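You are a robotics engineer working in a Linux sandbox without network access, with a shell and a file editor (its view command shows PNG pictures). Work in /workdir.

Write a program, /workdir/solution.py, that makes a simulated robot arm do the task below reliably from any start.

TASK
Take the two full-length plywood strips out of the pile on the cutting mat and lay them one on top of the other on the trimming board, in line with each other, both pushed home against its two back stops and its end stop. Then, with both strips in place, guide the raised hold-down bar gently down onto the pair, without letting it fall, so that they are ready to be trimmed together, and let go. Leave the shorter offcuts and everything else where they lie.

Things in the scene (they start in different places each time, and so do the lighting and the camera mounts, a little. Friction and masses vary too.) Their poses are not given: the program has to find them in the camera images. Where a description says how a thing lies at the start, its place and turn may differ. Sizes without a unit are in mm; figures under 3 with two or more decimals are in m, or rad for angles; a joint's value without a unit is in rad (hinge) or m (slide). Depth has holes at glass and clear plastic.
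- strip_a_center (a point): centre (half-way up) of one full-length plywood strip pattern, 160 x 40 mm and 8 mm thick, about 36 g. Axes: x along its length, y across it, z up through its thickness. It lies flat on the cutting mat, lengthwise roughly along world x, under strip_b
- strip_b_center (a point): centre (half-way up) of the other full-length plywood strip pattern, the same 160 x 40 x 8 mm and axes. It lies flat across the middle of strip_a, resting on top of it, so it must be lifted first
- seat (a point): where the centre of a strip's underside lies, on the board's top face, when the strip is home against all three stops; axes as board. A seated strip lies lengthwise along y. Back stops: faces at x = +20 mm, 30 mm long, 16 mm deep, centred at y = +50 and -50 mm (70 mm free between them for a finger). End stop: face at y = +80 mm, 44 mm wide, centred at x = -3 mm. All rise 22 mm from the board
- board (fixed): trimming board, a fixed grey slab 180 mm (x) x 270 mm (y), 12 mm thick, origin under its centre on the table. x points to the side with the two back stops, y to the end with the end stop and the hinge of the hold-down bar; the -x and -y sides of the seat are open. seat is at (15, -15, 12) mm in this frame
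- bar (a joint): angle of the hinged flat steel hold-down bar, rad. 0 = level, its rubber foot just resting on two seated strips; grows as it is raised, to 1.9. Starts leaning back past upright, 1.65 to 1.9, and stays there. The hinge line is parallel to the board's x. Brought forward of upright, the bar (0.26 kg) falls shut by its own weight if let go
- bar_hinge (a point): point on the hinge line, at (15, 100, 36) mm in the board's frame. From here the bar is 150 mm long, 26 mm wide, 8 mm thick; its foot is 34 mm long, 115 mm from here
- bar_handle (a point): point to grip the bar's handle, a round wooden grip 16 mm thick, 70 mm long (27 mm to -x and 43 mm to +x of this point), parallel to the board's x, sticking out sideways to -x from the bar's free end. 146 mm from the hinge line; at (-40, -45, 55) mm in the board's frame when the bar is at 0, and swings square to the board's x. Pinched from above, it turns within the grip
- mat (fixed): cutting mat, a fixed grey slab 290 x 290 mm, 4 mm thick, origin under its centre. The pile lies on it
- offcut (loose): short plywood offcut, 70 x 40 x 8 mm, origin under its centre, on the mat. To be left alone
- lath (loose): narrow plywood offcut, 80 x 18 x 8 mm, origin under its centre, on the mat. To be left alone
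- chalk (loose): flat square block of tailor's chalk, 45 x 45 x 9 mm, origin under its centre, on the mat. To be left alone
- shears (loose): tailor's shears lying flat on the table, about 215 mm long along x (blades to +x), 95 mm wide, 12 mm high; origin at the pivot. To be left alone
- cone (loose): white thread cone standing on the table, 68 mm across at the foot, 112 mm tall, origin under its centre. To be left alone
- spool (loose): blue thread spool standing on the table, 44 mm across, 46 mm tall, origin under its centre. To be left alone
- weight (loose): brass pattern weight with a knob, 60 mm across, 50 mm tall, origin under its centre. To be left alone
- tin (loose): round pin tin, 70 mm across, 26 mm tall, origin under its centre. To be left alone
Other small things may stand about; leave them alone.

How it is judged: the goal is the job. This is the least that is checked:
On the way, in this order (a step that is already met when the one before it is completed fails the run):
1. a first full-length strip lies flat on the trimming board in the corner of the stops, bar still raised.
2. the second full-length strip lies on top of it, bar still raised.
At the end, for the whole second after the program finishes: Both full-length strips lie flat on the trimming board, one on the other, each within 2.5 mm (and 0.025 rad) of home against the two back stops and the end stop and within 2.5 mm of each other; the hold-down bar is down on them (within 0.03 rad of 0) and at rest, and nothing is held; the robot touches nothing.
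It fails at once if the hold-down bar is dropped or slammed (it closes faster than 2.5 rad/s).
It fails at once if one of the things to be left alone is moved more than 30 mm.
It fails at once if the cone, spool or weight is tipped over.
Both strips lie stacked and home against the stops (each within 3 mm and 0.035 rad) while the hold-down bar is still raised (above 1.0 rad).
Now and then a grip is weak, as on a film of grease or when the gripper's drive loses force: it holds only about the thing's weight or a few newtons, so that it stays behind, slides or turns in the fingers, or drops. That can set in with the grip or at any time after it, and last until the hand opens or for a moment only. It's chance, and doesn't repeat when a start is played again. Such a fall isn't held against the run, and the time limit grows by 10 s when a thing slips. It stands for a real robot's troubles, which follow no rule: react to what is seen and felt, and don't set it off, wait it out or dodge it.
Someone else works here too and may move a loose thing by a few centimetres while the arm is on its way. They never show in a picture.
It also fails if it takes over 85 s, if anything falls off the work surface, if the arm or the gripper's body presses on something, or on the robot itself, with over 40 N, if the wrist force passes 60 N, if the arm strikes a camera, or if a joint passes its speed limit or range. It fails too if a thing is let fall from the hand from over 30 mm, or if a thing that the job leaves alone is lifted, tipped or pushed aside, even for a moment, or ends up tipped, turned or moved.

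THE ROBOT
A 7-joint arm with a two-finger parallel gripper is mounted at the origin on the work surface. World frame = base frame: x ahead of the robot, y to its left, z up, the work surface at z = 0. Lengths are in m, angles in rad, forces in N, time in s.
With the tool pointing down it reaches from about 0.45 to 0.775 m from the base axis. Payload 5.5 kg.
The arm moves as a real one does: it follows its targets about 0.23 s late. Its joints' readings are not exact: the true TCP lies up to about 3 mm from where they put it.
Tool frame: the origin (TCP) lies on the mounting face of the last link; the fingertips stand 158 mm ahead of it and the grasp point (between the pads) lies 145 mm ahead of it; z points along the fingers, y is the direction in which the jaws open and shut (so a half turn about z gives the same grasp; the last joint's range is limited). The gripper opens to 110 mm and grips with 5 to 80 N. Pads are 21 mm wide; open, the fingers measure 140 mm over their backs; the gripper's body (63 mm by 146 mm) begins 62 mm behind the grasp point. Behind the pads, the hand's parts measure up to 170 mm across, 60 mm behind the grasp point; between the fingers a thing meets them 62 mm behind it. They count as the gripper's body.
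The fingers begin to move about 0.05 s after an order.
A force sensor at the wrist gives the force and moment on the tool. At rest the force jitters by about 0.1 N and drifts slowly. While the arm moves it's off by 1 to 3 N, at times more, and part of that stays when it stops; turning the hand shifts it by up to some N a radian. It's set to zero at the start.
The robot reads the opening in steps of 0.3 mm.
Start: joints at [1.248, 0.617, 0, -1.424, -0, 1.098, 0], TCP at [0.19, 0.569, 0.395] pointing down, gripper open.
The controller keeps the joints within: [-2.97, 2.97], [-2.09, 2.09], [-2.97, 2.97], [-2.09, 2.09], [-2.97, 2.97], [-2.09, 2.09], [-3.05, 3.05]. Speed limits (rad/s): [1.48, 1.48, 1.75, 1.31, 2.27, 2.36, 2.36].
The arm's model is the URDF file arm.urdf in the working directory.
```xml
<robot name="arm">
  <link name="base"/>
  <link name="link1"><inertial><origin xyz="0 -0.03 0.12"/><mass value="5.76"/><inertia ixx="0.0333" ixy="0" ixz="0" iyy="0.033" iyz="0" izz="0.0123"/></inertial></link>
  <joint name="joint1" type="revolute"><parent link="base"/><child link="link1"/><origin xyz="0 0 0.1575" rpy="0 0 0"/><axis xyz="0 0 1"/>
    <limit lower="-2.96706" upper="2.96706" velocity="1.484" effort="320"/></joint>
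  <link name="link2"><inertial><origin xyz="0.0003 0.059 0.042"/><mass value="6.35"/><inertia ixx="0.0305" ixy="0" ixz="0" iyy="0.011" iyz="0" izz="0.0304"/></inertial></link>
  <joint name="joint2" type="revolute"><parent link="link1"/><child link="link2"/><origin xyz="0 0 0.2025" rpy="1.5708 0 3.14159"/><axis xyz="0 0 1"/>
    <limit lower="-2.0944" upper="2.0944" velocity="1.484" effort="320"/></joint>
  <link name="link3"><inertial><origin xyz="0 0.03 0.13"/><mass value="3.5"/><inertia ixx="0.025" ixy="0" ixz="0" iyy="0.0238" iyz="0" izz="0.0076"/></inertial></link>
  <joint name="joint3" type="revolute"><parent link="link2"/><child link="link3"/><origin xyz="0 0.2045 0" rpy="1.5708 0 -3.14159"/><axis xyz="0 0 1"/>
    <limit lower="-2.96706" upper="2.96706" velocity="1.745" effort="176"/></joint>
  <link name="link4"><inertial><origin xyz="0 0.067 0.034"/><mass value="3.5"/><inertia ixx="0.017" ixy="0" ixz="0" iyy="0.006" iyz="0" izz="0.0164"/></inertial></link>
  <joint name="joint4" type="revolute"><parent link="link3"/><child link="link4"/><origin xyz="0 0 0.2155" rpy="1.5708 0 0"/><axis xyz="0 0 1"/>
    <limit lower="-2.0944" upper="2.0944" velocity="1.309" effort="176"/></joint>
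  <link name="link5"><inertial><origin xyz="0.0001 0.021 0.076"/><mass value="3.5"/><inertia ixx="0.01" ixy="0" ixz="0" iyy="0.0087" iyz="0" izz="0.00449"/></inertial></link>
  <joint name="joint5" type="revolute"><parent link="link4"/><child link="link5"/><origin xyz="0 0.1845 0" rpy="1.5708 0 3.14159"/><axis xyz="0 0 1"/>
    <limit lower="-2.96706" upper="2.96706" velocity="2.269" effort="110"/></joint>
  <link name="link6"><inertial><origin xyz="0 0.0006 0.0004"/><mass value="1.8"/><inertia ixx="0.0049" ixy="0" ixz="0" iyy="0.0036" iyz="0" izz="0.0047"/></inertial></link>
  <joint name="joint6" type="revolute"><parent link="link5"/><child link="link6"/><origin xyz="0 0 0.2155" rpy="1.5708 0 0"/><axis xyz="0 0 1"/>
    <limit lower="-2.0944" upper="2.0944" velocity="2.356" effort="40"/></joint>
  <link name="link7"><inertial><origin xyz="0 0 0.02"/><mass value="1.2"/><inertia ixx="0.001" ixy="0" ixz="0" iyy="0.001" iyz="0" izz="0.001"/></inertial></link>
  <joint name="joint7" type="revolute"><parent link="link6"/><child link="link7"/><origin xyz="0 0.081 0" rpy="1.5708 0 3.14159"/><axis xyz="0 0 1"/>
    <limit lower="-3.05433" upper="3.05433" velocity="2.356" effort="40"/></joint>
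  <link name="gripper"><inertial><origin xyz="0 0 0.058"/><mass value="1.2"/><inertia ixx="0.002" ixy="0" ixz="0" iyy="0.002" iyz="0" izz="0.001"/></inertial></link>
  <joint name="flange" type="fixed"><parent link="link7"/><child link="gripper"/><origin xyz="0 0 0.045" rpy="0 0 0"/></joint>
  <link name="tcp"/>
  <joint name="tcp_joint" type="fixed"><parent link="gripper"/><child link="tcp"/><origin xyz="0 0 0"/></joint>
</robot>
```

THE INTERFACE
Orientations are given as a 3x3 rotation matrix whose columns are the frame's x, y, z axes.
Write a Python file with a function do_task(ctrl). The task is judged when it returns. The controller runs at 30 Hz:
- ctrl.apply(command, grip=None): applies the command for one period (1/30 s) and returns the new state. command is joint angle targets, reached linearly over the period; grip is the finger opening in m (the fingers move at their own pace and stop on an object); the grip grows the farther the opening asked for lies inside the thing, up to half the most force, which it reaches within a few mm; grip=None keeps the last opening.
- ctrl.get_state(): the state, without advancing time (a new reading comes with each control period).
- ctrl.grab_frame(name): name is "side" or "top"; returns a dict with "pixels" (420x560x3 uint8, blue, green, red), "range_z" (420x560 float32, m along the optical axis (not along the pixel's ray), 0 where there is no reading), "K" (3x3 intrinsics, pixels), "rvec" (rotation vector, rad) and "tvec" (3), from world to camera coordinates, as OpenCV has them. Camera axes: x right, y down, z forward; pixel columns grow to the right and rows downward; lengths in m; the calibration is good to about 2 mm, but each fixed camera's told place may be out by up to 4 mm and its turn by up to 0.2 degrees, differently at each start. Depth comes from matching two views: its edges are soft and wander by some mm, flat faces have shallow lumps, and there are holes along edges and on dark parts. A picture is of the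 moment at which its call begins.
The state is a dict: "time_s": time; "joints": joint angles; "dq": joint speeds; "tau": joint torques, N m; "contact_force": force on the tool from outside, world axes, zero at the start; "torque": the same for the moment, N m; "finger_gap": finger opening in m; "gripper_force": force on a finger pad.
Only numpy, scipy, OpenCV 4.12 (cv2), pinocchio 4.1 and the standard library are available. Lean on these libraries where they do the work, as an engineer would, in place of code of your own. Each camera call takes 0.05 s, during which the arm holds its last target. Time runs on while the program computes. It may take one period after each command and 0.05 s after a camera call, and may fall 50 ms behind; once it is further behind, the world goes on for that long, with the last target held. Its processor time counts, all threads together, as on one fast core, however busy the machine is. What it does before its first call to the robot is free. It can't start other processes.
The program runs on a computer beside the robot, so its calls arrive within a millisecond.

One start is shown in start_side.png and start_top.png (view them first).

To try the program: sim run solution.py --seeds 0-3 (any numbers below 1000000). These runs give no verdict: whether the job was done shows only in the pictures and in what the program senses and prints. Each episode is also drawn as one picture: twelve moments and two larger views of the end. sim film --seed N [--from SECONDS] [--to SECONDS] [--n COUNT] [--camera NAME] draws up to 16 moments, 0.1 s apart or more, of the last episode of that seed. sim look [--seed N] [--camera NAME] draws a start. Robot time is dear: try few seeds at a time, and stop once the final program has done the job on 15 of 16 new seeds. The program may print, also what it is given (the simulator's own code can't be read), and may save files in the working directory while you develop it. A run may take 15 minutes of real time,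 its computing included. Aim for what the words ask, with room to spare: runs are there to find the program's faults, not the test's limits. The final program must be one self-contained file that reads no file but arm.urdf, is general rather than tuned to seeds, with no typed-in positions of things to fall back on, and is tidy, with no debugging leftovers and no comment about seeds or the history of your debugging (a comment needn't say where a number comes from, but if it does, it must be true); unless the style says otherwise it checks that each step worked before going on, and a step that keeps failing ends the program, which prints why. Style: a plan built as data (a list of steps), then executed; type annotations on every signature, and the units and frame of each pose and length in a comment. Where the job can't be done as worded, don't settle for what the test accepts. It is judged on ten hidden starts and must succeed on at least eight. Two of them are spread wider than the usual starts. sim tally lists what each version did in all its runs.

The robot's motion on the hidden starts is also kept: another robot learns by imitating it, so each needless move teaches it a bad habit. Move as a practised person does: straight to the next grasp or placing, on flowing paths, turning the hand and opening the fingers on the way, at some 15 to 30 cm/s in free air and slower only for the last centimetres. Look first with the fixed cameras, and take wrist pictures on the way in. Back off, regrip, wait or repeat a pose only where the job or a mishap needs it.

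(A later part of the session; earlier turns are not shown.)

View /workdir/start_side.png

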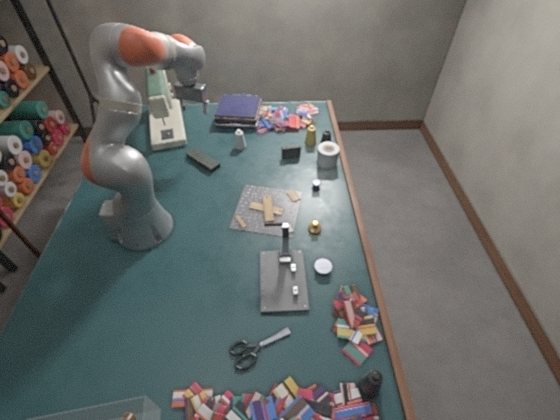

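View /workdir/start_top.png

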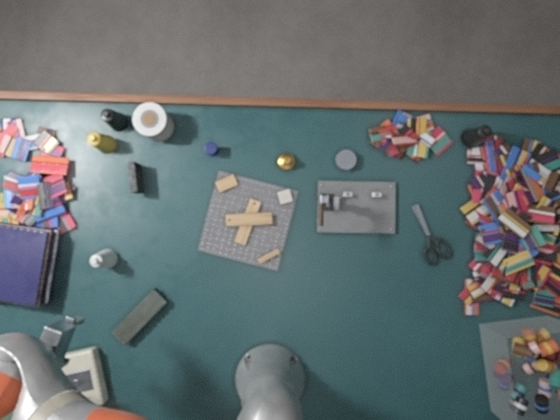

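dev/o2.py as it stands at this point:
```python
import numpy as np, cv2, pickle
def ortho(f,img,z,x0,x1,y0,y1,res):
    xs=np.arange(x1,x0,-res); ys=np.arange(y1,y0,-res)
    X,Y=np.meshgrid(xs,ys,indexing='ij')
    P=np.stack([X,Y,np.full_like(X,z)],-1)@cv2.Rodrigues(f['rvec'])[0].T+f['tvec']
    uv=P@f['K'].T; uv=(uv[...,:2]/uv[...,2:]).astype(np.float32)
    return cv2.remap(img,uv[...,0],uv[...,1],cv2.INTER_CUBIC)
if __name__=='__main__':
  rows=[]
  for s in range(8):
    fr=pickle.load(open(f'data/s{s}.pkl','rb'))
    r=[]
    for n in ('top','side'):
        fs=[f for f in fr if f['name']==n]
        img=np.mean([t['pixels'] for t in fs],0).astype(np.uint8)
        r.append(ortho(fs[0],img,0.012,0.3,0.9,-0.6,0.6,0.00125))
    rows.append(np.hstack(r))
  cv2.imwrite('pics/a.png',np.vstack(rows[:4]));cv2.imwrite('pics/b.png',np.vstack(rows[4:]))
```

```bash
cd /workdir; cat > solution.py <<'E'
"""Stack two plywood strips against the stops of a trimming board, then lower its hold-down bar.

The fixed cameras find the board, the bar and the strips. They are only good to some
millimetres, so the last part of every grasp and placing is done by touch.

Units: m, rad, s, N. Frames:
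  world  the robot's base frame, z up from the table
  board  origin under the board's centre, x to the back stops, y to the hinge
  strip  origin under the strip's centre, x along its length
A hand pose is (x, y, z, yaw, tilt, lean): the point midway between the fingertips in the world
frame, then turns about the vertical, about the hand's x and about the line along which the jaws
move. With tilt = lean = 0 the fingers point straight down.
"""
from __future__ import annotations

from collections import Counter, deque
from dataclasses import dataclass, replace
from functools import partial
from typing import Any, Callable, Sequence

import cv2
import numpy as np
import pinocchio as pin
from scipy.ndimage import gaussian_filter1d, uniform_filter1d
from scipy.spatial import ConvexHull

Array = np.ndarray
cv2.setNumThreads(1)

# The things. Sizes in m; points in m in the board frame.
STRIP_LENGTH, STRIP_WIDTH, STRIP_THICKNESS = 0.160, 0.040, 0.008
MAT_THICKNESS = 0.004
BOARD_SIZE, BOARD_THICKNESS = (0.180, 0.270), 0.012
SEAT = np.array([0.015, -0.015, 0.012])
HINGE = np.array([0.015, 0.100, 0.036])
HANDLE_DOWN = np.array([-0.040, -0.045, 0.055])  # the handle's grip point with the bar at 0 rad
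HANDLE_THICKNESS = 0.016
STOP_BOXES = (  # (x from, x to, y from, y to, top): back stops, then end stop and hinge block
    (0.035, 0.051, 0.020, 0.050, 0.034),
    (0.035, 0.051, -0.080, -0.050, 0.034),
    (-0.010, 0.034, 0.065, 0.090, 0.034),
    (-0.012, 0.042, 0.088, 0.125, 0.048),
)

# The robot.
PERIOD, CAMERA_TIME = 1 / 30, 0.05  # s
FINGERTIP = 0.158  # m along the tool's z from the TCP
LEAD = 0.10  # s; targets run this far ahead, which cancels the slow part of the arm's lag
GRIP_STIFFNESS = 30000.0  # N on a pad per m that the opening asked for lies inside the thing
HAND_BOXES = (  # m, hand frame: (half size along x, half size along the jaws, height over the tips)
    (0.012, 0.055, 0.0), (0.035, 0.087, 0.070), (0.065, 0.065, 0.155))
STRIP_BOX = (STRIP_LENGTH / 2, STRIP_WIDTH / 2, 0.0)  # the same for a strip in the hand

# How to move.
TRAVEL_SPEED, BAR_SPEED = 0.28, 0.15  # m/s
CREEP_SPEED, TOUCH_SPEED = 0.010, 0.004  # m/s where a contact is possible, and where one is due
ACCELERATION = 0.8  # m/s^2
LIFT = 0.06  # m, the upright part at either end of a transfer
CLEARANCE = 0.02  # m, kept around the hand on a transfer
STRIP_OPENING, HANDLE_OPENING = 0.068, 0.056  # m
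STRIP_GRIP, HANDLE_GRIP = 18.0, 6.0  # N on a pad
TOUCH_FORCE, BUMP_FORCE = 3.0, 14.0  # N, sudden changes in the wrist force
HANDLE_DEPTH = 0.018  # m from the fingertips back to the handle's axis
BAR_TILT = 0.6  # rad, the hand's tilt with the bar down
UP = np.array([0.0, 0.0, 1.0])


class Setback(Exception):
    """A step did not work. `redo` names the step to go back to, if not the usual one."""

    def __init__(self, reason: str, redo: str | None = None) -> None:
        super().__init__(reason)
        self.redo = redo


# ----------------------------------------------------------------------------------- geometry

@dataclass(frozen=True)
class Frame:
    """A level frame: origin (m, world) and turn about the vertical (rad)."""
    origin: Array
    yaw: float

    @property
    def axes(self) -> Array:
        """The frame's x, y and z axes as rows, world frame."""
        c, s = np.cos(self.yaw), np.sin(self.yaw)
        return np.array([[c, s, 0.0], [-s, c, 0.0], [0.0, 0.0, 1.0]])

    def to_world(self, points: Any) -> Array:
        return np.asarray(points) @ self.axes + self.origin

    def to_local(self, points: Array) -> Array:
        return (points - self.origin) @ self.axes.T

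    def at_height(self, z: float) -> Frame:
        return replace(self, origin=np.r_[self.origin[:2], z])


def lattice(xs: Any, ys: Any, z: float) -> Array:
    """Points (m) of shape (len(xs), len(ys), 3) at height z."""
    x, y = np.meshgrid(xs, ys, indexing="ij")
    return np.stack([x, y, np.full(x.shape, z)], axis=-1)


def half_turns_off(angle: float) -> float:
    """The angle (rad) less whole half turns, which change neither a strip nor a grasp."""
    return (angle + np.pi / 2) % np.pi - np.pi / 2


def ease(u: Array) -> Array:
    """A smooth rise from 0 to 1 as u goes from 0 to 1."""
    u = np.clip(u, 0.0, 1.0)
    return u * u * (3 - 2 * u)


def handle_point(angle: float) -> Array:
    """The handle's grip point (m, board frame) at a bar angle (rad)."""
    return HINGE + pin.rpy.rpyToMatrix(-angle, 0.0, 0.0) @ (HANDLE_DOWN - HINGE)


def fixture_points(bar_angle: float) -> Array:
    """Points (m, board frame) that cover the tops of the stops, the bar and its handle."""
    parts = [lattice(np.linspace(x0, x1, 4), np.linspace(y0, y1, 4), top).reshape(-1, 3)
             for x0, x1, y0, y1, top in STOP_BOXES]
    bar = lattice([-0.013, 0.013], np.linspace(-0.155, 0.0, 12), -0.008).reshape(-1, 3)
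    parts.append(HINGE + bar @ pin.rpy.rpyToMatrix(-bar_angle, 0.0, 0.0).T)
    handle = lattice(np.linspace(-0.027, 0.068, 8), [-0.008, 0.008], 0.010).reshape(-1, 3)
    parts.append(handle_point(bar_angle) + handle)
    return np.vstack(parts)


def hand_rotation(pose: Array) -> Array:
    """The tool's rotation matrix in the world frame for a hand pose."""
    yaw, tilt, lean = pose[3:]
    return pin.rpy.rpyToMatrix(0.0, 0.0, yaw) @ pin.rpy.rpyToMatrix(tilt, 0.0, 0.0) \
        @ pin.rpy.rpyToMatrix(np.pi, lean, 0.0)


def shifted(pose: Array, shift: Array) -> Array:
    """A hand pose moved by a vector (m, world)."""
    return pose + np.r_[shift, 0.0, 0.0, 0.0]


# --------------------------------------------------------------------------------- perception

WORK_AREA = ((0.22, 0.86), (-0.62, 0.62))  # m, world x and y: the table within and around reach
CELL = 0.005  # m, cell size of the maps that are searched for shapes
WOOD_HALO = 0.0015  # m by which blur makes a strip's edge seem to lie outside the true one


class View:
    """One picture, as layers that can be read at world points."""

    def __init__(self, frame: dict[str, Any]) -> None:
        rotation = cv2.Rodrigues(np.asarray(frame["rvec"], float))[0]
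        shift = np.ravel(frame["tvec"])
        self.eye = -rotation.T @ shift  # m, world
        self._projection = frame["K"] @ np.c_[rotation, shift]
        self._rays = rotation.T @ np.linalg.inv(frame["K"])
        self._depth = frame["range_z"]  # m along the optical axis

        blue, green, red = cv2.split(frame["pixels"].astype(np.float32))
        self.warmth = red - blue  # nil on anything grey, however it is lit
        self.tint = self.warmth / (red + blue + 10)  # table < grey < wood
        self.wood = ((self.tint > 0.045) & (red - green < 0.75 * self.warmth)).astype(np.float32)

        self.holes = self._depth == 0
        self.height = self._coordinate(2)  # m above the table
        table = self.read(self.height, lattice(*(np.arange(*r, 0.02) for r in WORK_AREA), 0.0))
        self.height -= np.median(table[np.abs(table) < 0.012])
        self.height[self.holes] = 0.0
        self.height = cv2.medianBlur(self.height, 3)
        tall = cv2.medianBlur(((self.height > 0.06) | self.holes).astype(np.uint8), 3)
        self.hidden = cv2.dilate(tall, np.ones((5, 5), np.uint8)).astype(np.float32)

    def _coordinate(self, axis: int) -> Array:
        """One world coordinate (m) of every pixel."""
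        rows, columns = np.ogrid[:self._depth.shape[0], :self._depth.shape[1]]
        a, b, c = self._rays[axis]
        ray = (a * columns + c).astype(np.float32) + (b * rows).astype(np.float32)
        return ray * self._depth + np.float32(self.eye[axis])

    def read(self, layer: Array, points: Array) -> Array:
        """A layer's values at an (n, m, 3) array of points (m, world)."""
        pixel = points @ self._projection[:, :3].T + self._projection[:, 3]
        pixel = (pixel[..., :2] / pixel[..., 2:]).astype(np.float32)
        return cv2.remap(layer, pixel, None, cv2.INTER_LINEAR, borderMode=cv2.BORDER_REPLICATE)

    def standing_points(self) -> Array:
        """Points (m, world) on whatever stands on the table, the arm left out."""
        arm = cv2.dilate((self.height > 0.22).astype(np.uint8), np.ones((13, 13), np.uint8))
        keep = (self.height > 0.022) & (arm == 0) & ~self.holes
        points = np.c_[self._coordinate(0)[keep], self._coordinate(1)[keep], self.height[keep]]
        points = points[np.argsort(-points[:, 2])]
        highest = np.unique(np.round(points[:, :2] / 0.015), axis=0, return_index=True)[1]
        radius = np.hypot(*points[highest, :2].T)
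        return points[highest[(radius > 0.3) & (radius < 0.88)]]


def match_rectangle(evidence: Array, size: tuple[float, float], angles: int
                    ) -> tuple[float, int, int, float]:
    """Where a map of CELL-sized cells best shows a rectangle (m) standing out from its rim.

    Returns the score (about 1 at best), the centre's row and column, and the turn (rad).
    """
    reach = int((np.hypot(*size) / 2 + 0.02) / CELL)
    span = np.arange(-reach, reach + 1) * CELL
    cells = lattice(span, span, 0.0)
    best = (-np.inf, 0, 0, 0.0)
    for yaw in np.arange(angles) * np.pi / angles:
        outside = (np.abs(Frame(np.zeros(3), yaw).to_local(cells)[..., :2])
                   - np.array(size) / 2).max(axis=-1)
        inner, rim = outside < 0, (outside > 0.004) & (outside < 0.018)
        kernel = (inner / inner.sum() - rim / rim.sum()).astype(np.float32)
        scores = cv2.filter2D(evidence, -1, kernel, borderType=cv2.BORDER_CONSTANT)
        _, score, _, (column, row) = cv2.minMaxLoc(scores)
        best = max(best, (score, row, column, yaw))
    return best


def outline(size: tuple[float, float]) -> tuple[Array, Array]:
    """Points (m) along a centred rectangle's sides, corners left out, and their outward normals."""
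    points, normals = [], []
    for across, along in ((0, 1), (1, 0)):
        reach = size[along] / 2 - 0.008
        for side in (-1.0, 1.0):
            normal = side * np.eye(3)[across]
            for place in np.linspace(-reach, reach, int(reach / 0.002) + 1):
                points.append(normal * size[across] / 2 + place * np.eye(3)[along])
                normals.append(normal)
    return np.array(points), np.array(normals)


def edge_offsets(view: View, layer: Array, points: Array, normals: Array, thickness: float
                 ) -> tuple[Array, Array, Array]:
    """Look for a slab's edge across points on its lower outline (m, world).

    Returns how far outside each point the layer drops (m), by how much, and whether the place
    is in sight.
    """
    turned_away = np.sum((view.eye - points) * normals, axis=1) < 0
    silhouette = points + np.outer(turned_away * thickness, UP)
    steps = np.linspace(-0.012, 0.012, 25)
    lines = silhouette[:, None] + normals[:, None] * steps[:, None]
    values = view.read(layer, lines)
    drop = np.clip(-np.diff(values, axis=1), 0.0, None) ** 2
    offsets = drop @ (steps[1:] + steps[:-1]) / (2 * drop.sum(axis=1) + 1e-12)
    contrast = values[:, :3].mean(axis=1) - values[:, -3:].mean(axis=1)
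    return offsets, contrast, view.read(view.hidden, lines[:, 6:19]).max(axis=1) < 0.5


def fit_slab(view: View, layer: Array, frame: Frame, size: tuple[float, float],
             thickness: float, halo: float) -> Frame:
    """Move a rectangular slab's frame until its outline lies on the layer's edges."""
    points, normals = outline(size)
    slopes = np.c_[normals[:, :2], np.cross(points, normals)[:, 2]]
    for _ in range(5):
        offsets, contrast, seen = edge_offsets(
            view, layer, frame.to_world(points + halo * normals), normals @ frame.axes, thickness)
        trust = seen * np.clip(contrast / max(np.percentile(contrast, 80), 1e-6), 0.0, 1.0) ** 2
        change = np.zeros(3)
        for _ in range(3):
            weight = np.sqrt(trust / (1 + ((offsets - slopes @ change) / 0.002) ** 2))
            change = np.linalg.lstsq(slopes * weight[:, None], offsets * weight, rcond=1e-3)[0]
        frame = Frame(frame.to_world([*change[:2], 0.0]), frame.yaw + change[2])
    return frame


def fit_board(view: View, guess: Frame) -> Frame:
    """The board's frame as this camera has it."""
    return fit_slab(view, view.tint, guess, BOARD_SIZE, BOARD_THICKNESS, 0.002)


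def find_board(view: View) -> Frame:
    """The board's frame: a grey, raised rectangle with the hinge towards its +y end."""
    cells = lattice(*(np.arange(*r, CELL) for r in WORK_AREA), BOARD_THICKNESS)
    tint = view.read(view.tint, cells)
    grey = np.clip(1 - np.abs(tint / np.median(tint)), 0.0, 1.0)
    raised = np.clip(view.read(view.height, cells) / BOARD_THICKNESS, 0.0, 1.0)
    score, row, column, yaw = match_rectangle(grey * raised, BOARD_SIZE, 30)
    if score < 0.35:
        raise Setback("the trimming board is not to be seen")
    board = fit_board(view, Frame(cells[row, column], yaw).at_height(0.0))
    hinge = HINGE + lattice(np.linspace(-0.02, 0.02, 9), np.linspace(-0.03, 0.03, 13), 0.0)
    return max((board, replace(board, yaw=board.yaw - np.pi)),
               key=lambda frame: view.read(view.height, frame.to_world(hinge)).mean())


def find_raised_bar(view: View, board: Frame) -> float:
    """The raised bar's angle (rad), from where its brown handle shows high above the table."""
    angles = np.arange(1.4, 2.1, 0.005)
    along = np.outer(np.linspace(-0.02, 0.03, 11), [1.0, 0.0, 0.0])
    points = board.to_world(np.array([handle_point(angle) + along for angle in angles]))
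    high = view.read(((view.height > 0.13) | view.holes).astype(np.float32), points).mean(axis=1)
    tint = view.read(view.tint, points).mean(axis=1)
    score = gaussian_filter1d(high + 3 * np.minimum(tint, 0.15) * (high > 0.3), 6.0)
    best = int(np.argmax(score))
    if high[best] < 0.5:
        raise Setback("the hold-down bar is not standing raised")
    return float(angles[best])


def strip_face(strip: Frame, count: int = 15) -> Array:
    """Rows of points (m, world) across a strip's top face, from one end to the other."""
    return strip.to_world(
        lattice(np.linspace(-0.07, 0.07, count), [-0.01, 0.0, 0.01], STRIP_THICKNESS))


def is_strip(view: View, strip: Frame) -> bool:
    """Whether enough of a full-length strip is in sight there, with an end and its sides clear."""
    def shares(xs: Any, ys: Any) -> tuple[Array, Array]:
        points = strip.to_world(lattice(xs, ys, STRIP_THICKNESS / 2))
        return view.read(view.wood, points).mean(axis=1), \
            view.read(view.hidden, points).max(axis=1) < 0.5

    length = np.linspace(-0.07, 0.07, 15)
    face, face_seen = shares(length, [-0.012, 0.0, 0.012])
    sides, _ = shares(length, [-0.034, 0.034])
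    ends, ends_seen = shares([-0.094, 0.094], [-0.01, 0.0, 0.01])
    return bool(face_seen.sum() >= 10 and np.mean(face[face_seen] > 0.6) > 0.85
                and sides.mean() < 0.6 and np.any(ends_seen & face_seen[[0, -1]] & (ends < 0.5)))


def find_strips(view: View, z: float, near: Array | None = None) -> list[Frame]:
    """The full-length strips in sight, taken to lie at height z (m), around a point (m, world)."""
    area = WORK_AREA if near is None else [(c - 0.16, c + 0.16) for c in near[:2]]
    cells = lattice(*(np.arange(*r, CELL) for r in area), z + STRIP_THICKNESS / 2)
    evidence = view.read(view.wood * (1 - view.hidden), cells)
    size, strips = (STRIP_LENGTH, STRIP_WIDTH), []
    for _ in range(4):
        score, row, column, yaw = match_rectangle(evidence, size, 18)
        if score < 0.25:
            break
        guess = Frame(cells[row, column], yaw).at_height(z)
        strip = fit_slab(view, view.warmth, guess, size, STRIP_THICKNESS, WOOD_HALO)
        if is_strip(view, strip):
            strips.append(strip)
        if len(strips) == 2:
            break
        evidence[covers(strip, cells, 0.007)] = 0.0
    return strips


def covers(strip: Frame, points: Array, margin: float) -> Array:
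    """Which points (m, world) lie over or under a strip grown by a margin (m)."""
    local = np.abs(strip.to_local(points))
    return (local[..., 0] < STRIP_LENGTH / 2 + margin) & (local[..., 1] < STRIP_WIDTH / 2 + margin)


def strip_lie(view: View, strip: Frame) -> tuple[float, float]:
    """From depth: the height (m) of a strip's underside at its centre, and its slope along x."""
    face = strip_face(strip)
    seen = view.read(view.hidden, face).max(axis=1) < 0.5
    slope, top = np.polyfit(np.linspace(-0.07, 0.07, len(face))[seen],
                            view.read(view.height, face).mean(axis=1)[seen], 1)
    return max(float(top) - STRIP_THICKNESS, 0.0), float(slope)


def seat_gap(view: View, board: Frame, layers: int) -> float | None:
    """How far (m) the stack's open side or open end sticks out from home; None if out of sight."""
    seat = Frame(board.to_world(SEAT), board.yaw)
    points, normals = outline((STRIP_WIDTH, STRIP_LENGTH))
    offsets, contrast, seen = edge_offsets(
        view, view.warmth, seat.to_world(points + WOOD_HALO * normals), normals @ seat.axes,
        layers * STRIP_THICKNESS)
    side, end = normals[:, 0] < 0, normals[:, 1] < 0
    parts = [part & seen for part in
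             (end, side & (points[:, 1] < -0.04), side & (points[:, 1] > 0.03))]
    if min(parts[0].sum(), parts[1].sum()) < 4:
        return None
    parts = [part for part in parts if part.sum() >= 4]
    if min(np.median(contrast[part]) for part in parts) < 6.0:
        return np.inf
    return max(float(np.median(offsets[part])) for part in parts)


# ------------------------------------------------------------------------------------- motion

@dataclass
class Track:
    """Hand poses, one for each control period."""
    poses: Array

    @property
    def times(self) -> Array:
        return np.arange(len(self.poses)) * PERIOD

    def at(self, time: float) -> Array:
        return np.array([np.interp(time, self.times, column) for column in self.poses.T])

    def time_within(self, distance: float) -> float:
        """When (s) the hand comes within a distance (m) of its goal for good."""
        far = np.linalg.norm(self.poses[:, :3] - self.poses[-1, :3], axis=1) > distance
        return float(self.times[far][-1]) if far.any() else 0.0

    def bend(self, change: Array, start: float, end: float) -> None:
        """Change the goal, blending the change in between two times (s)."""
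        self.poses = self.poses + np.outer(ease((self.times - start) / (end - start)), change)


def path_lengths(poses: Array) -> Array:
    """Distance (m) along hand poses, a radian of turn counting as 0.12 m."""
    steps = np.diff(poses, axis=0) * [1.0, 1.0, 1.0, 0.12, 0.12, 0.12]
    return np.r_[0.0, np.cumsum(np.linalg.norm(steps, axis=1) + 1e-9)]


def resample(poses: Array, spacing: float) -> Array:
    """Evenly spaced (m) hand poses along a polyline of hand poses."""
    lengths = path_lengths(poses)
    places = np.linspace(0.0, lengths[-1], max(int(lengths[-1] / spacing), 8))
    return np.array([np.interp(places, lengths, column) for column in poses.T]).T


def safe_heights(poses: Array, obstacles: Array, boxes: Sequence[tuple[float, ...]]) -> Array:
    """The least fingertip height (m) at which the hand clears points (m, world) at each pose."""
    dx, dy = (obstacles[:, i] - poses[:, i, None] for i in (0, 1))
    c, s = np.cos(poses[:, 3:4]), np.sin(poses[:, 3:4])
    along, across = np.abs(c * dx + s * dy), np.abs(c * dy - s * dx)
    needs = [np.where((along < half_x + CLEARANCE) & (across < half_y + CLEARANCE),
                      obstacles[:, 2] - rise + 1.5 * CLEARANCE, 0.0).max(axis=1)
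             for half_x, half_y, rise in boxes]
    return np.max(needs, axis=0)


def transfer_path(start: Array, goal: Array, obstacles: Array,
                  boxes: Sequence[tuple[float, ...]]) -> Array:
    """Hand poses on a rounded arch that clears the obstacles and comes straight down on the goal.

    It swings about the base, so that it never passes nearer to it than its ends lie.
    """
    share = np.linspace(0.0, 1.0, 60)
    arch = start + np.outer(ease(share), goal - start)
    radius = np.interp(share, [0, 1], [np.hypot(*start[:2]), np.hypot(*goal[:2])])
    bearing = np.interp(share, [0, 1], [np.arctan2(p[1], p[0]) for p in (start, goal)])
    arch[:, 0], arch[:, 1] = radius * np.cos(bearing), radius * np.sin(bearing)

    floor = safe_heights(arch, obstacles, boxes)
    floor[0] = max(floor[0], start[2], min(start[2], goal[2]) + LIFT)
    floor[-1] = max(floor[-1], goal[2] + LIFT)
    corners = np.sort(ConvexHull(np.c_[np.r_[share, 0, 1], np.r_[floor, -1, -1]]).vertices)[:-2]
    arch[:, 2] = np.interp(share, share[corners], floor[corners])

    line = resample(np.vstack([start, arch, goal]), 0.001)
    padded = np.pad(line, ((120, 120), (0, 0)), mode="reflect", reflect_type="odd")
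    return gaussian_filter1d(padded, 28.0, axis=0)[120:-120]


class Arm:
    """The arm and its gripper, driven by hand poses."""

    def __init__(self, ctrl: Any) -> None:
        self._model = pin.buildModelFromUrdf("arm.urdf")
        self._data = self._model.createData()
        self._tcp = self._model.getFrameId("tcp")
        self._ctrl = ctrl
        self.state = ctrl.get_state()
        self.joints = np.array(self.state["joints"], float)  # rad, of the pose last sent
        tip, rotation = self._forward(self.joints)
        self.pose = np.r_[tip, np.arctan2(rotation[1, 0], rotation[0, 0]), 0.0, 0.0]  # last sent
        self._tips = deque([tip, tip], maxlen=2)  # m, world, as measured
        self._forces = deque([np.array(self.state["contact_force"])], maxlen=13)  # N, world
        self.opening = float(self.state["finger_gap"])  # m, asked of the fingers
        self.grip_rule: Callable[[], None] | None = None  # minds the grip, once a period

    def _forward(self, joints: Array) -> tuple[Array, Array]:
        """The fingertips' midpoint (m) and the tool's rotation, world frame."""
        pin.framesForwardKinematics(self._model, self._data, joints)
        tcp = self._data.oMf[self._tcp]
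        return tcp.translation + FINGERTIP * tcp.rotation[:, 2], tcp.rotation.copy()

    def solve(self, pose: Array, joints: Array) -> Array:
        """Joint angles (rad) for a hand pose, near the given ones, with the elbow kept upright."""
        rotation = hand_rotation(pose)
        position = pose[:3] - FINGERTIP * rotation[:, 2]
        joints, moving = joints.copy(), [0, 1, 3, 4, 5, 6]
        for _ in range(40):
            pin.framesForwardKinematics(self._model, self._data, joints)
            tcp = self._data.oMf[self._tcp]
            error = np.r_[position - tcp.translation, pin.log3(rotation @ tcp.rotation.T)]
            if np.abs(error).max() < 1e-6:
                if np.all(np.abs(joints) < self._model.upperPositionLimit - 0.02):
                    return joints
                break
            jacobian = pin.computeFrameJacobian(
                self._model, self._data, joints, self._tcp, pin.LOCAL_WORLD_ALIGNED)[:, moving]
            step = np.linalg.solve(jacobian.T @ jacobian + 1e-6 * np.eye(6), jacobian.T @ error)
            joints[moving] += step / max(1.0, np.abs(step).max() / 0.3)
        raise Setback(f"the point {np.round(pose[:3], 3)} is out of reach")

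    def nearest_yaw(self, yaw: float, point: Array) -> float:
        """Of the equal hand yaws (rad) at a point (m, world), the easiest for the last joint."""
        swing = np.arctan2(point[1], point[0]) - np.arctan2(self.pose[1], self.pose[0])
        turns = half_turns_off(yaw - self.pose[3]) + np.pi * np.arange(-1, 2)
        last_joint = self.joints[6] + swing - turns
        effort = np.abs(turns) + 0.3 * np.abs(last_joint) + 10 * (np.abs(last_joint) > 2.7)
        return float(self.pose[3] + turns[np.argmin(effort)])

    def timed(self, path: Array, speed: float, slow: Sequence[tuple[float, float]] = ()) -> Track:
        """Time a path of hand poses. `slow` holds (m before its end, m/s from there on)."""
        path = resample(path, 0.0005)
        lengths = path_lengths(path)
        limit = np.full(len(path), speed)
        for distance, slow_speed in slow:
            ahead = np.clip(lengths[-1] - distance - lengths, 0.0, None)
            limit = np.minimum(limit, slow_speed + 6.0 * ahead)

        knots = np.linspace(0, len(path) - 1, len(path) // 40 + 3).astype(int)
        joints = [self.joints]
        for pose in path[knots]:
            joints.append(self.solve(pose, joints[-1]))
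        rates = np.abs(np.gradient(joints[1:], lengths[knots], axis=0)) / self._model.velocityLimit
        limit = np.minimum(limit, 0.7 / np.interp(lengths, lengths[knots], rates.max(axis=1) + 1e-6))

        squared, gain = np.r_[0.0, limit[1:-1] ** 2, 0.0], 2 * ACCELERATION * lengths
        squared = np.minimum.accumulate(squared - gain) + gain
        squared = np.minimum.accumulate((squared + gain)[::-1])[::-1] - gain
        speeds = np.sqrt(np.clip(squared, 1e-12, None))
        times = np.r_[0.0, np.cumsum(2 * np.diff(lengths) / (speeds[1:] + speeds[:-1]))]
        ticks = np.arange(-2, times[-1] / PERIOD + 3) * PERIOD
        places = uniform_filter1d(np.interp(ticks, times, lengths), 5, mode="nearest")
        return Track(np.array([np.interp(places, lengths, column) for column in path.T]).T)

    def look(self, camera: str) -> View:
        return View(self._ctrl.grab_frame(camera))

    def send(self, pose: Array, span: float = PERIOD) -> None:
        """Run one period towards a hand pose that lies `span` (s) of motion after the last."""
        joints = self.solve(pose, self.joints)
        self.state = self._ctrl.apply(joints + LEAD / span * (joints - self.joints), self.opening)
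        self.pose, self.joints = pose, joints
        self._tips.append(self._forward(np.array(self.state["joints"]))[0])
        self._forces.append(np.array(self.state["contact_force"]))

    def hold(self, duration: float) -> None:
        for _ in range(round(duration / PERIOD)):
            self.send(self.pose)
            if self.grip_rule:
                self.grip_rule()

    def move_fingers(self, opening: float, speed: float) -> None:
        """Open or close to an opening (m) at a speed (m/s), the arm standing still."""
        count = int(abs(opening - self.opening) / (speed * PERIOD)) + 2
        for self.opening in np.linspace(self.opening, opening, count)[1:]:
            self.send(self.pose)

    def follow(self, track: Track, feel: Array | None = None, feel_within: float = 1.0,
               glances: Sequence[tuple[float, Callable[[float], None]]] = ()) -> bool:
        """Follow a track; True if a touch ended it early.

        A touch is felt along the world direction `feel`, over the last `feel_within` m. Each
        glance is a time (s) and what to do then; it takes one picture.
        """
        glances = sorted(glances, key=lambda glance: glance[0])
        time, owed, pace = 0.0, 0.0, 1.0
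        end = track.times[-1] + (3 * PERIOD if feel is not None else 0.0)
        while time < end:
            # A picture holds the target, so half of its time is made up before it and half after.
            glancing = bool(glances) and glances[0][0] <= time and not owed
            span = PERIOD + owed + glancing * CAMERA_TIME / 2
            time, owed = time + span, glancing * CAMERA_TIME / 2
            self.send(track.at(time), span)

            jolt = self._forces[-1] - np.median(self._forces, axis=0)
            near = np.linalg.norm(self._tips[-1] - track.poses[-1, :3]) < feel_within
            if feel is not None and near and -jolt @ feel > TOUCH_FORCE:
                self._stop_at_contact(feel)
                return True
            if np.linalg.norm(jolt) > BUMP_FORCE:
                self._stop_at_contact(-jolt / np.linalg.norm(jolt))
                raise Setback("the hand ran into something")
            try:
                if self.grip_rule:
                    self.grip_rule()
                if glancing:
                    glances.pop(0)[1](time)
            except Setback:
                for pace in np.linspace(0.9, 0.0, 8):
                    time += pace * PERIOD
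                    self.send(track.at(time))
                raise
        return False

    def _stop_at_contact(self, direction: Array) -> None:
        """Go back to where the hand last moved freely along a direction (world)."""
        self.send(shifted(self.pose, direction * ((self._tips[0] - self.pose[:3]) @ direction)))
        for _ in range(4):
            self.send(self.pose)

    def probe(self, direction: Array, distance: float, speed: float) -> bool:
        """Creep along a world direction for at most a distance (m); True if something was met."""
        line = np.array([self.pose, shifted(self.pose, direction * distance)])
        return self.follow(self.timed(line, speed), feel=direction)


# ------------------------------------------------------------------------------------ the job

@dataclass
class Grasp:
    """Where to take a strip."""
    strip: Frame  # as the top camera has it
    doubt: float  # m by which the strip's height may be wrong
    offset: float = 0.0  # m along the strip from its centre
    slope: float = 0.0  # rad, rise along the strip
    both: bool = False  # the whole stack is taken, to square it


class Job:
    """What is known of the scene, and the steps that change it. Layer 0 is the lower strip."""

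    def __init__(self, ctrl: Any) -> None:
        self.arm = Arm(ctrl)
        self.boards: dict[str, Frame] = {}  # the board's frame as each camera has it
        self.bar_angle = 0.0  # rad
        self.obstacles = np.zeros((0, 3))  # m, world
        self.pile: list[Frame] = []  # strips still lying as they were found, top one first
        self.side_shift = np.zeros(3)  # m, world: top less side camera's reading of the pile
        self.grasp: Grasp | None = None
        self.last_seen = np.zeros(3)  # m, world: where the strip being handled last was
        self.push_felt = True  # both stops were felt at the last placing
        # What the touches say of the shift (m, world) from the top camera's reading to the arm's.
        self.bias = np.zeros(3)
        self._touches: list[tuple[Array, float]] = []
        self._picked_along = np.zeros(3)  # world direction of the hand's x at the last pick
        self._pick_bias = np.zeros(3)

    @property
    def board(self) -> Frame:
        return self.boards["top"]

    def _learn(self, direction: Array, shift: float) -> None:
        """Take in a touch which says that bias . direction = shift (m)."""
        if abs(shift) < 0.012:
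            self._touches.append((direction[:2], shift))
            rows, shifts = (np.array(column) for column in zip(*self._touches))
            self.bias[:2] = np.linalg.solve(rows.T @ rows + 0.1 * np.eye(2), rows.T @ shifts)

    def _transfer(self, goal: Array, slow: Sequence[tuple[float, float]] = (),
                  loaded: bool = False) -> Track:
        boxes = HAND_BOXES + ((STRIP_BOX,) if loaded else ())
        path = transfer_path(self.arm.pose, goal, self.obstacles, boxes)
        return self.arm.timed(path, TRAVEL_SPEED, slow)

    def survey(self) -> None:
        """Find the board, the bar, the pile and what stands in the way."""
        top, side = self.arm.look("top"), self.arm.look("side")
        board = find_board(top)
        self.boards = {"top": board, "side": fit_board(side, board)}
        self.bar_angle = find_raised_bar(top, board)
        standing = top.standing_points()
        local = board.to_local(standing)
        elsewhere = (np.abs(local[:, 0]) > 0.09) | (np.abs(local[:, 1] - 0.03) > 0.17)
        self.obstacles = np.vstack([standing[elsewhere],
                                    board.to_world(fixture_points(self.bar_angle))])

        strips = find_strips(top, MAT_THICKNESS + STRIP_THICKNESS / 2)
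        if len(strips) < 2:
            raise Setback(f"{len(strips)} of the two full-length strips are to be seen")
        strips.sort(key=lambda strip: -strip_lie(top, strip)[0])
        size = (STRIP_LENGTH, STRIP_WIDTH)
        self.pile = [fit_slab(top, top.warmth, strip.at_height(z), size, STRIP_THICKNESS, WOOD_HALO)
                     for strip, z in zip(strips, (MAT_THICKNESS + STRIP_THICKNESS, MAT_THICKNESS))]
        from_side = fit_slab(side, side.warmth, self.pile[0], size, STRIP_THICKNESS, WOOD_HALO)
        self.side_shift = self.pile[0].origin - from_side.origin

    # ---- taking a strip

    def _grasp_pose(self, grasp: Grasp) -> Array:
        """The hand pose with the fingertips level with the strip's underside."""
        point = grasp.strip.to_world([grasp.offset, 0.0, grasp.offset * grasp.slope]) + self.bias
        yaw = self.arm.nearest_yaw(grasp.strip.yaw, point)
        return np.r_[point, yaw, 0.0, -grasp.slope * np.cos(yaw - grasp.strip.yaw)]

    def _sight(self, camera: str, strip: Frame) -> Frame | None:
        """Where a camera now sees the strip that was at a known place, if it does."""
        found = find_strips(self.arm.look(camera), strip.origin[2], strip.origin)
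        found = [other for other in found if abs(half_turns_off(other.yaw - strip.yaw)) < 0.6]
        if not found:
            return None
        other = min(found, key=lambda other: np.linalg.norm(other.origin - strip.origin))
        return Frame(other.origin + (camera == "side") * self.side_shift,
                     strip.yaw + half_turns_off(other.yaw - strip.yaw))

    def _watch_strip(self, camera: str, track: Track, time: float) -> None:
        """Steer the approach after a strip that has been moved."""
        old = self.grasp.strip
        new = self._sight(camera, old)
        if new is None:
            return
        change = np.r_[new.origin - old.origin, new.yaw - old.yaw, 0.0, 0.0]
        least = 0.002 if camera == "top" else 0.006  # m
        if np.linalg.norm(change[:3]) + 0.04 * abs(change[3]) < least:
            return
        self.grasp.strip = self.pile[0] = new
        time_left = track.time_within(0.03) - time
        if time_left < 0.5:
            raise Setback("the strip was moved")
        track.bend(change, time, time + min(time_left, 1.2))

    def _search(self, layer: int) -> Grasp:
        """Find the strip for a layer after a mishap, moving the arm out of the view if need be."""
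        arm, last = self.arm, self.grasp
        if last is not None and np.linalg.norm(self.last_seen - last.strip.origin) < 0.05:
            again = self._sight("side", last.strip)
            if again is not None and np.linalg.norm(again.origin - last.strip.origin) < 0.012 \
                    and not self._at_seat(again):
                return replace(last, strip=again, doubt=max(last.doubt, 0.002))
        bearing = np.arctan2(self.last_seen[1], self.last_seen[0])
        outward = 1.0 if bearing > 0 else -1.0
        for turn in (None, 0.45 * outward, -0.75 * outward):
            if turn is not None:
                point = np.array([0.55 * np.cos(bearing + turn), 0.55 * np.sin(bearing + turn), 0.15])
                goal = np.r_[point, arm.pose[3], 0.0, 0.0]
                goal[3] = arm.nearest_yaw(goal[3], point)
                goal[2] = max(goal[2], safe_heights(goal[None], self.obstacles, HAND_BOXES)[0])
                arm.follow(self._transfer(goal))
            grasp = self._choose_grasp(arm.look("top"), layer)
            if grasp is not None:
                return grasp
        raise Setback("the strip is nowhere to be seen")

    def _at_seat(self, strip: Frame) -> bool:
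        """Whether a strip lies more or less in the corner of the stops."""
        off = self.board.to_local(strip.origin) - SEAT
        return bool(abs(off[0]) < 0.015 and abs(off[1]) < 0.025
                    and abs(half_turns_off(strip.yaw - self.board.yaw - np.pi / 2)) < 0.2)

    def _choose_grasp(self, view: View, layer: int) -> Grasp | None:
        """How to take the strip that is wanted for a layer, wherever it has come to lie."""
        strips = find_strips(view, BOARD_THICKNESS)
        spare = self.pile if layer == 0 else []
        strips = [strip for strip in strips if not any(
            np.linalg.norm((strip.origin - other.origin)[:2]) < 0.03
            and abs(half_turns_off(strip.yaw - other.yaw)) < 0.3 for other in spare)]
        astray = [strip for strip in strips if not self._at_seat(strip)]
        if not strips:
            return None
        if not astray:
            if layer == 1 and strip_lie(view, strips[0])[0] < SEAT[2] + STRIP_THICKNESS / 2:
                return None
            return Grasp(strips[0].at_height(SEAT[2]), 0.002, both=layer == 1,
                         offset=self._finger_room(view, strips[0].at_height(SEAT[2]), 0.0))
        strip = min(astray, key=lambda strip: np.linalg.norm(strip.origin - self.last_seen))
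        z, slope = strip_lie(view, strip)
        strip = fit_slab(view, view.warmth, strip.at_height(z), (STRIP_LENGTH, STRIP_WIDTH),
                         STRIP_THICKNESS, WOOD_HALO)
        slope = slope if abs(slope) > 0.05 else 0.0
        return Grasp(strip, 0.005, self._finger_room(view, strip, slope), slope)

    def _finger_room(self, view: View, strip: Frame, slope: float) -> float:
        """The place along a strip (m), near its centre, where least is in the fingers' way."""
        def cost(offset: float) -> float:
            z = offset * slope
            fingers = [strip.to_world(lattice(offset + np.linspace(-0.012, 0.012, 5),
                                              side * np.linspace(0.03, 0.05, 5), z))
                       for side in (-1, 1)]
            rise = max(view.read(view.height, finger).mean() for finger in fingers)
            near = np.abs(strip.to_local(self.obstacles) - [offset, 0.0, 0.0])
            blocked = np.any((near[:, 0] < 0.016) & (near[:, 1] < 0.054))
            return max(rise - strip.origin[2] - z, 0.002) + 0.02 * blocked + 0.1 * abs(offset)
        return float(min(np.arange(-0.045, 0.046, 0.005), key=cost))

    def reach(self, layer: int) -> None:
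        """Bring the open fingers down astride the next strip until they feel what it lies on."""
        arm = self.arm
        arm.grip_rule, arm.opening = None, STRIP_OPENING
        in_pile = len(self.pile) == 2 - layer
        if in_pile:
            self.grasp = Grasp(self.pile[0], 0.0035 if layer == 0 else 0.0012)
        else:
            self.grasp = self._search(layer)
        doubt = self.grasp.doubt
        level = self._grasp_pose(self.grasp)
        slow = ((STRIP_THICKNESS + 2 * doubt, CREEP_SPEED), (2 * doubt, TOUCH_SPEED))
        track = self._transfer(shifted(level, -doubt * UP), slow)
        glances = []
        if in_pile:
            glances = [(track.time_within(distance), partial(self._watch_strip, camera, track))
                       for camera, distance in (("top", 0.26), ("side", 0.13), ("side", 0.07))]
            if layer == 1:
                glances.append((track.time_within(0.16), lambda _: self._check_seat(0, "top")))
        arm.follow(track, feel=-UP, feel_within=0.035, glances=glances)
        self.last_seen = self.grasp.strip.origin
        error = arm.pose[2] - level[2]
        if error > doubt + 0.002:
            arm.follow(arm.timed(np.array([arm.pose, shifted(arm.pose, LIFT * UP)]), TRAVEL_SPEED))
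            self.pile = self.pile[1:] if in_pile else self.pile
            self.grasp = None
            raise Setback("a finger came down on top of something")
        if in_pile:
            self.bias[2] += error
        arm.send(shifted(arm.pose, 0.0004 * UP))

    def _hold_strip(self, force: float) -> None:
        """Keep a pad force (N) on the strip; squeeze if the grip fades, and notice if it is gone."""
        arm = self.arm
        if arm.state["finger_gap"] < STRIP_WIDTH - 0.003:
            arm.grip_rule = None
            raise Setback("the strip slipped out of the fingers")
        firm = arm.state["gripper_force"] > 2.0
        arm.opening = STRIP_WIDTH - (force / GRIP_STIFFNESS if firm else 0.006)
        if firm:
            self.last_seen = arm.pose[:3]

    def grip(self, layer: int) -> None:
        """Close on the strip and check that it is its width which is held."""
        arm = self.arm
        arm.move_fingers(STRIP_WIDTH - 0.002, 0.12)
        if len(self.pile) == 2 - layer:
            self.pile = self.pile[1:]
        arm.grip_rule = partial(self._hold_strip, STRIP_GRIP)
        arm.hold(0.2)
        if arm.state["finger_gap"] > STRIP_WIDTH + 0.003:
            raise Setback("the fingers did not close across the strip")
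        self._picked_along = Frame(arm.pose[:3], arm.pose[3]).axes[0]
        self._pick_bias = self.bias.copy()

    # ---- seating a strip

    def _home_pose(self, layer: int, yaw: float) -> Array:
        """The hand pose, at a yaw (rad), that should hold the strip home."""
        along = Frame(np.zeros(3), yaw).axes[0]
        offset = self.grasp.offset * (self.grasp.strip.axes[0] @ self._picked_along)
        level = 0 if self.grasp.both else layer
        point = self.board.to_world(SEAT + level * STRIP_THICKNESS * UP) + offset * along
        return np.r_[point + self.bias, yaw, 0.0, 0.0]

    def carry(self, layer: int) -> None:
        """Bring the strip to just over its place, a little short of the stops."""
        arm = self.arm
        yaw = arm.nearest_yaw(self.board.yaw + np.pi / 2, self.board.to_world(SEAT))
        home = self._home_pose(layer, yaw)
        short = [0.005 if self._touches else 0.011, 0.009, -0.002]  # m, board frame
        if self._at_seat(self.grasp.strip):
            arm.follow(arm.timed(np.array([arm.pose, shifted(arm.pose, 0.001 * UP), np.r_[
                home[:3] - np.array([0.004, 0.006, -0.001]) @ self.board.axes, home[3:]]]), 0.03))
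            return
        goal = shifted(home, -np.array(short) @ self.board.axes)
        track = self._transfer(goal, ((0.022, 0.05), (0.004, CREEP_SPEED)), loaded=True)
        if arm.follow(track, feel=-UP, feel_within=0.012):
            arm.send(shifted(arm.pose, 0.001 * UP))

    def push_home(self, layer: int) -> None:
        """Slide the strip to the back stops, then along them to the end stop, and set it down."""
        arm = self.arm
        across, along, _ = self.board.axes
        home = self._home_pose(layer, arm.pose[3]) - np.r_[self.bias[:2], np.zeros(4)]

        back = arm.probe(across, (home - arm.pose)[:3] @ across + 0.012, CREEP_SPEED)
        if back:
            self._learn(across, (arm.pose - home)[:3] @ across)
        end = arm.probe(along, (home - arm.pose)[:3] @ along + 0.012, CREEP_SPEED)
        if end and back:
            picked = self._picked_along * np.sign(np.sin(arm.pose[3] - self.board.yaw))
            self._learn(along - picked, (arm.pose - home)[:3] @ along - self._pick_bias @ picked)
        self.push_felt = back and end
        arm.probe(-UP, max(arm.pose[2] - home[2], 0.0) + 0.001, TOUCH_SPEED)

    def release(self) -> None:
        """Open the fingers and check that they have let go."""
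        self.arm.grip_rule = None
        self.arm.move_fingers(STRIP_OPENING - 0.008, 0.12)
        self.arm.hold(2 * PERIOD)
        if self.arm.state["finger_gap"] < STRIP_WIDTH + 0.004:
            raise Setback("the fingers did not open")

    def _check_seat(self, layer: int, camera: str) -> bool:
        """Check in a picture that the strips up to a layer are home; False if out of sight."""
        gap = seat_gap(self.arm.look(camera), self.boards[camera], layer + 1)
        print("GAP", layer, camera, gap)
        if gap is not None and gap > (0.003 if self.push_felt else 0.0018):
            self.last_seen = self.board.to_world(SEAT)
            raise Setback(f"strip {layer + 1} is not home", redo=f"reach for strip {layer + 1}")
        return gap is not None

    # ---- the bar

    def _bar_path(self, start: float, end: float, yaw: float) -> Array:
        """Hand poses that take the handle from one bar angle to another (rad).

        The hand tilts as the bar sinks, so that one finger comes to carry the handle, and leans
        away from the base as far as it must for that to stay within reach.
        """
        facing = np.cos(yaw - self.board.yaw)  # +1 or -1
        angles = np.linspace(start, end, 120)
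        for lean in np.arange(0.0, 0.5, 0.08):
            path = []
            for angle in angles:
                share = (start - max(angle, 0.0)) / start
                pose = np.r_[self.board.to_world(handle_point(angle)) + self.bias, yaw,
                             facing * share * BAR_TILT, facing * lean * min(2 * share, 1.0)]
                path.append(shifted(pose, HANDLE_DEPTH * hand_rotation(pose)[:, 2]))
            try:
                joints = self.arm.joints
                for pose in path[::7]:
                    joints = self.arm.solve(pose, joints)
                return np.array(path)
            except Setback:
                continue
        raise Setback("the bar's swing is out of reach")

    def reach_handle(self) -> None:
        """Bring the open fingers down astride the handle, checking the stack on the way."""
        arm = self.arm
        arm.grip_rule, arm.opening = None, HANDLE_OPENING
        point = self.board.to_world(handle_point(self._grip_angle)) + self.bias - HANDLE_DEPTH * UP
        goal = np.r_[point, arm.nearest_yaw(self.board.yaw, point), 0.0, 0.0]
        track = self._transfer(goal, ((0.025, 0.08),))

        def check(_: float) -> None:
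            if not (self._check_seat(1, "top") or self._check_seat(1, "side") or self.push_felt):
                raise Setback("the stack cannot be seen to be home", redo="reach for strip 2")
        arm.follow(track, glances=[(track.time_within(0.05), check)])

    @property
    def _grip_angle(self) -> float:
        """Bar angle (rad) to grip at: forward, so that closing cannot jam it on its backstop."""
        return self.bar_angle - 0.04

    def _hold_handle(self) -> None:
        """Pinch lightly, giving way when the hand's arc and the handle's do not quite agree."""
        arm = self.arm
        if arm.state["finger_gap"] < HANDLE_THICKNESS - 0.003:
            arm.grip_rule = None
            raise Setback("the handle is not between the fingers")
        excess = arm.state["gripper_force"] - HANDLE_GRIP
        arm.opening = float(np.clip(arm.opening + 0.15 * excess / GRIP_STIFFNESS,
                                    HANDLE_THICKNESS - 0.0006, HANDLE_THICKNESS + 0.006))

    def grip_handle(self) -> None:
        """Close gently on the handle and check that it is there."""
        arm = self.arm
        arm.move_fingers(HANDLE_THICKNESS - 0.0003, 0.07)
        arm.grip_rule = self._hold_handle
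        for _ in range(20):
            arm.hold(PERIOD)
            if arm.state["gripper_force"] > 0.5 and arm.state["finger_gap"] < HANDLE_THICKNESS + 0.002:
                return
        arm.grip_rule = None
        arm.move_fingers(HANDLE_THICKNESS - 0.006, 0.07)
        arm.hold(0.2)
        if abs(arm.state["finger_gap"] - HANDLE_THICKNESS) > 0.003:
            raise Setback("the handle is not between the fingers")
        arm.opening, arm.grip_rule = HANDLE_THICKNESS - 0.0003, self._hold_handle

    def lower_bar(self) -> None:
        """Swing the bar down until its foot is felt to rest on the strips."""
        arm = self.arm
        path = self._bar_path(self._grip_angle, -0.055, arm.pose[3])
        track = arm.timed(path, BAR_SPEED, ((0.015, 0.7 * CREEP_SPEED),))
        sinking = (handle_point(-0.01) - handle_point(0.01)) @ self.board.axes
        if not arm.follow(track, feel=sinking / np.linalg.norm(sinking), feel_within=0.02):
            print("The bar's landing was not felt; it is checked in the picture.")

    def let_go(self) -> None:
        """Open slowly at first, in case the handle still lies on a finger, and draw back."""
        arm = self.arm
        arm.grip_rule = None
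        arm.move_fingers(arm.opening + 0.006, 0.02)
        arm.move_fingers(0.036, 0.1)
        clear = shifted(arm.pose, -0.05 * hand_rotation(arm.pose)[:, 2])
        arm.follow(arm.timed(np.array([arm.pose, clear]), TRAVEL_SPEED))
        arm.hold(0.1)


@dataclass(frozen=True)
class Step:
    name: str
    action: Callable[[], None]
    redo: str  # the step to go back to if this one fails


def make_plan(job: Job) -> list[Step]:
    plan = [Step("survey", job.survey, "survey")]
    for layer in (0, 1):
        strip = f"strip {layer + 1}"
        reach = f"reach for {strip}"
        plan += [Step(reach, partial(job.reach, layer), reach),
                 Step(f"grip {strip}", partial(job.grip, layer), reach),
                 Step(f"carry {strip}", partial(job.carry, layer), reach),
                 Step(f"push {strip} home", partial(job.push_home, layer), reach),
                 Step(f"release {strip}", job.release, f"release {strip}")]
    reach = "reach for the handle"
    return plan + [Step(reach, job.reach_handle, reach),
                   Step("grip the handle", job.grip_handle, reach),
                   Step("lower the bar", job.lower_bar, "lower the bar"),
                   Step("let go", job.let_go, "let go")]


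def execute(plan: list[Step], clock: Callable[[], float], tries: int = 4) -> None:
    """Run the steps in order, going back after a setback; give up on a step that keeps failing."""
    names = [step.name for step in plan]
    failures: Counter[str] = Counter()
    index = 0
    while index < len(plan):
        step = plan[index]
        try:
            step.action()
            print(f"{clock():5.1f} s  {step.name}: done")
            index += 1
        except Setback as setback:
            print(f"{clock():5.1f} s  {step.name}: {setback}")
            failures[step.name] += 1
            if failures[step.name] == tries:
                print(f"Giving up: '{step.name}' failed {tries} times, last because {setback}.")
                return
            index = names.index(setback.redo or step.redo)


def do_task(ctrl: Any) -> None:
    job = Job(ctrl)
    execute(make_plan(job), lambda: job.arm.state["time_s"])
E
cat > dev/vis_test.py <<'E'
import sys,pickle,time,numpy as np,cv2
sys.path.insert(0,'.')
import solution as S
np.set_printoptions(precision=4,suppress=True)
rows=[]
for s in range(8):
    fr=pickle.load(open(f'data/s{s}.pkl','rb'))
    for k in (0,2):
        t0=time.process_time(); top=S.View(fr[k]); t1=time.process_time(); b=S.find_board(top); t2=time.process_time()
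        a=S.find_raised_bar(top,b); t3=time.process_time(); st=S.find_strips(top,.008); t4=time.process_time(); P=top.standing_points(); t5=time.process_time()
        side=S.View(fr[k+1]); t6=time.process_time(); ss=S.find_strips(side,.012,st[0].origin); t7=time.process_time()
        print(s,b.origin[:2],round(b.yaw,3),round(a,3),[(x.origin[:2],round(x.yaw,3),np.array(S.strip_lie(top,x))) for x in st],len(ss),len(P),np.round(np.diff([t0,t1,t2,t3,t4,t5,t6,t7])*1000))
    im=cv2.resize(fr[0]['pixels'],None,fx=4,fy=4,interpolation=cv2.INTER_CUBIC)
    def uv(p):
        q=p@top._projection[:,:3].T+top._projection[:,3]; return (q[:,:2]/q[:,2:]+.5)*4-.5
    h=uv(b.to_world(S.handle_point(a)+np.outer([-.027,0,.043],[1,0,0])))
    for p in uv(b.to_world(S.fixture_points(a))): cv2.circle(im,tuple(np.int32(p)),1,(0,255,255),-1)
    for p in h: cv2.circle(im,tuple(np.int32(p)),2,(0,0,255),-1)
    c=np.int32(uv(b.to_world([[0,.05,0]]))[0]); rows.append(cv2.resize(im[c[1]-130:c[1]+130,c[0]-240:c[0]+240],None,fx=1.5,fy=1.5))
cv2.imwrite('pics/a.png',np.vstack([np.hstack(rows[i:i+2]) for i in range(0,8,2)]))
E
OMP_NUM_THREADS=1 python3 dev/vis_test.py
```

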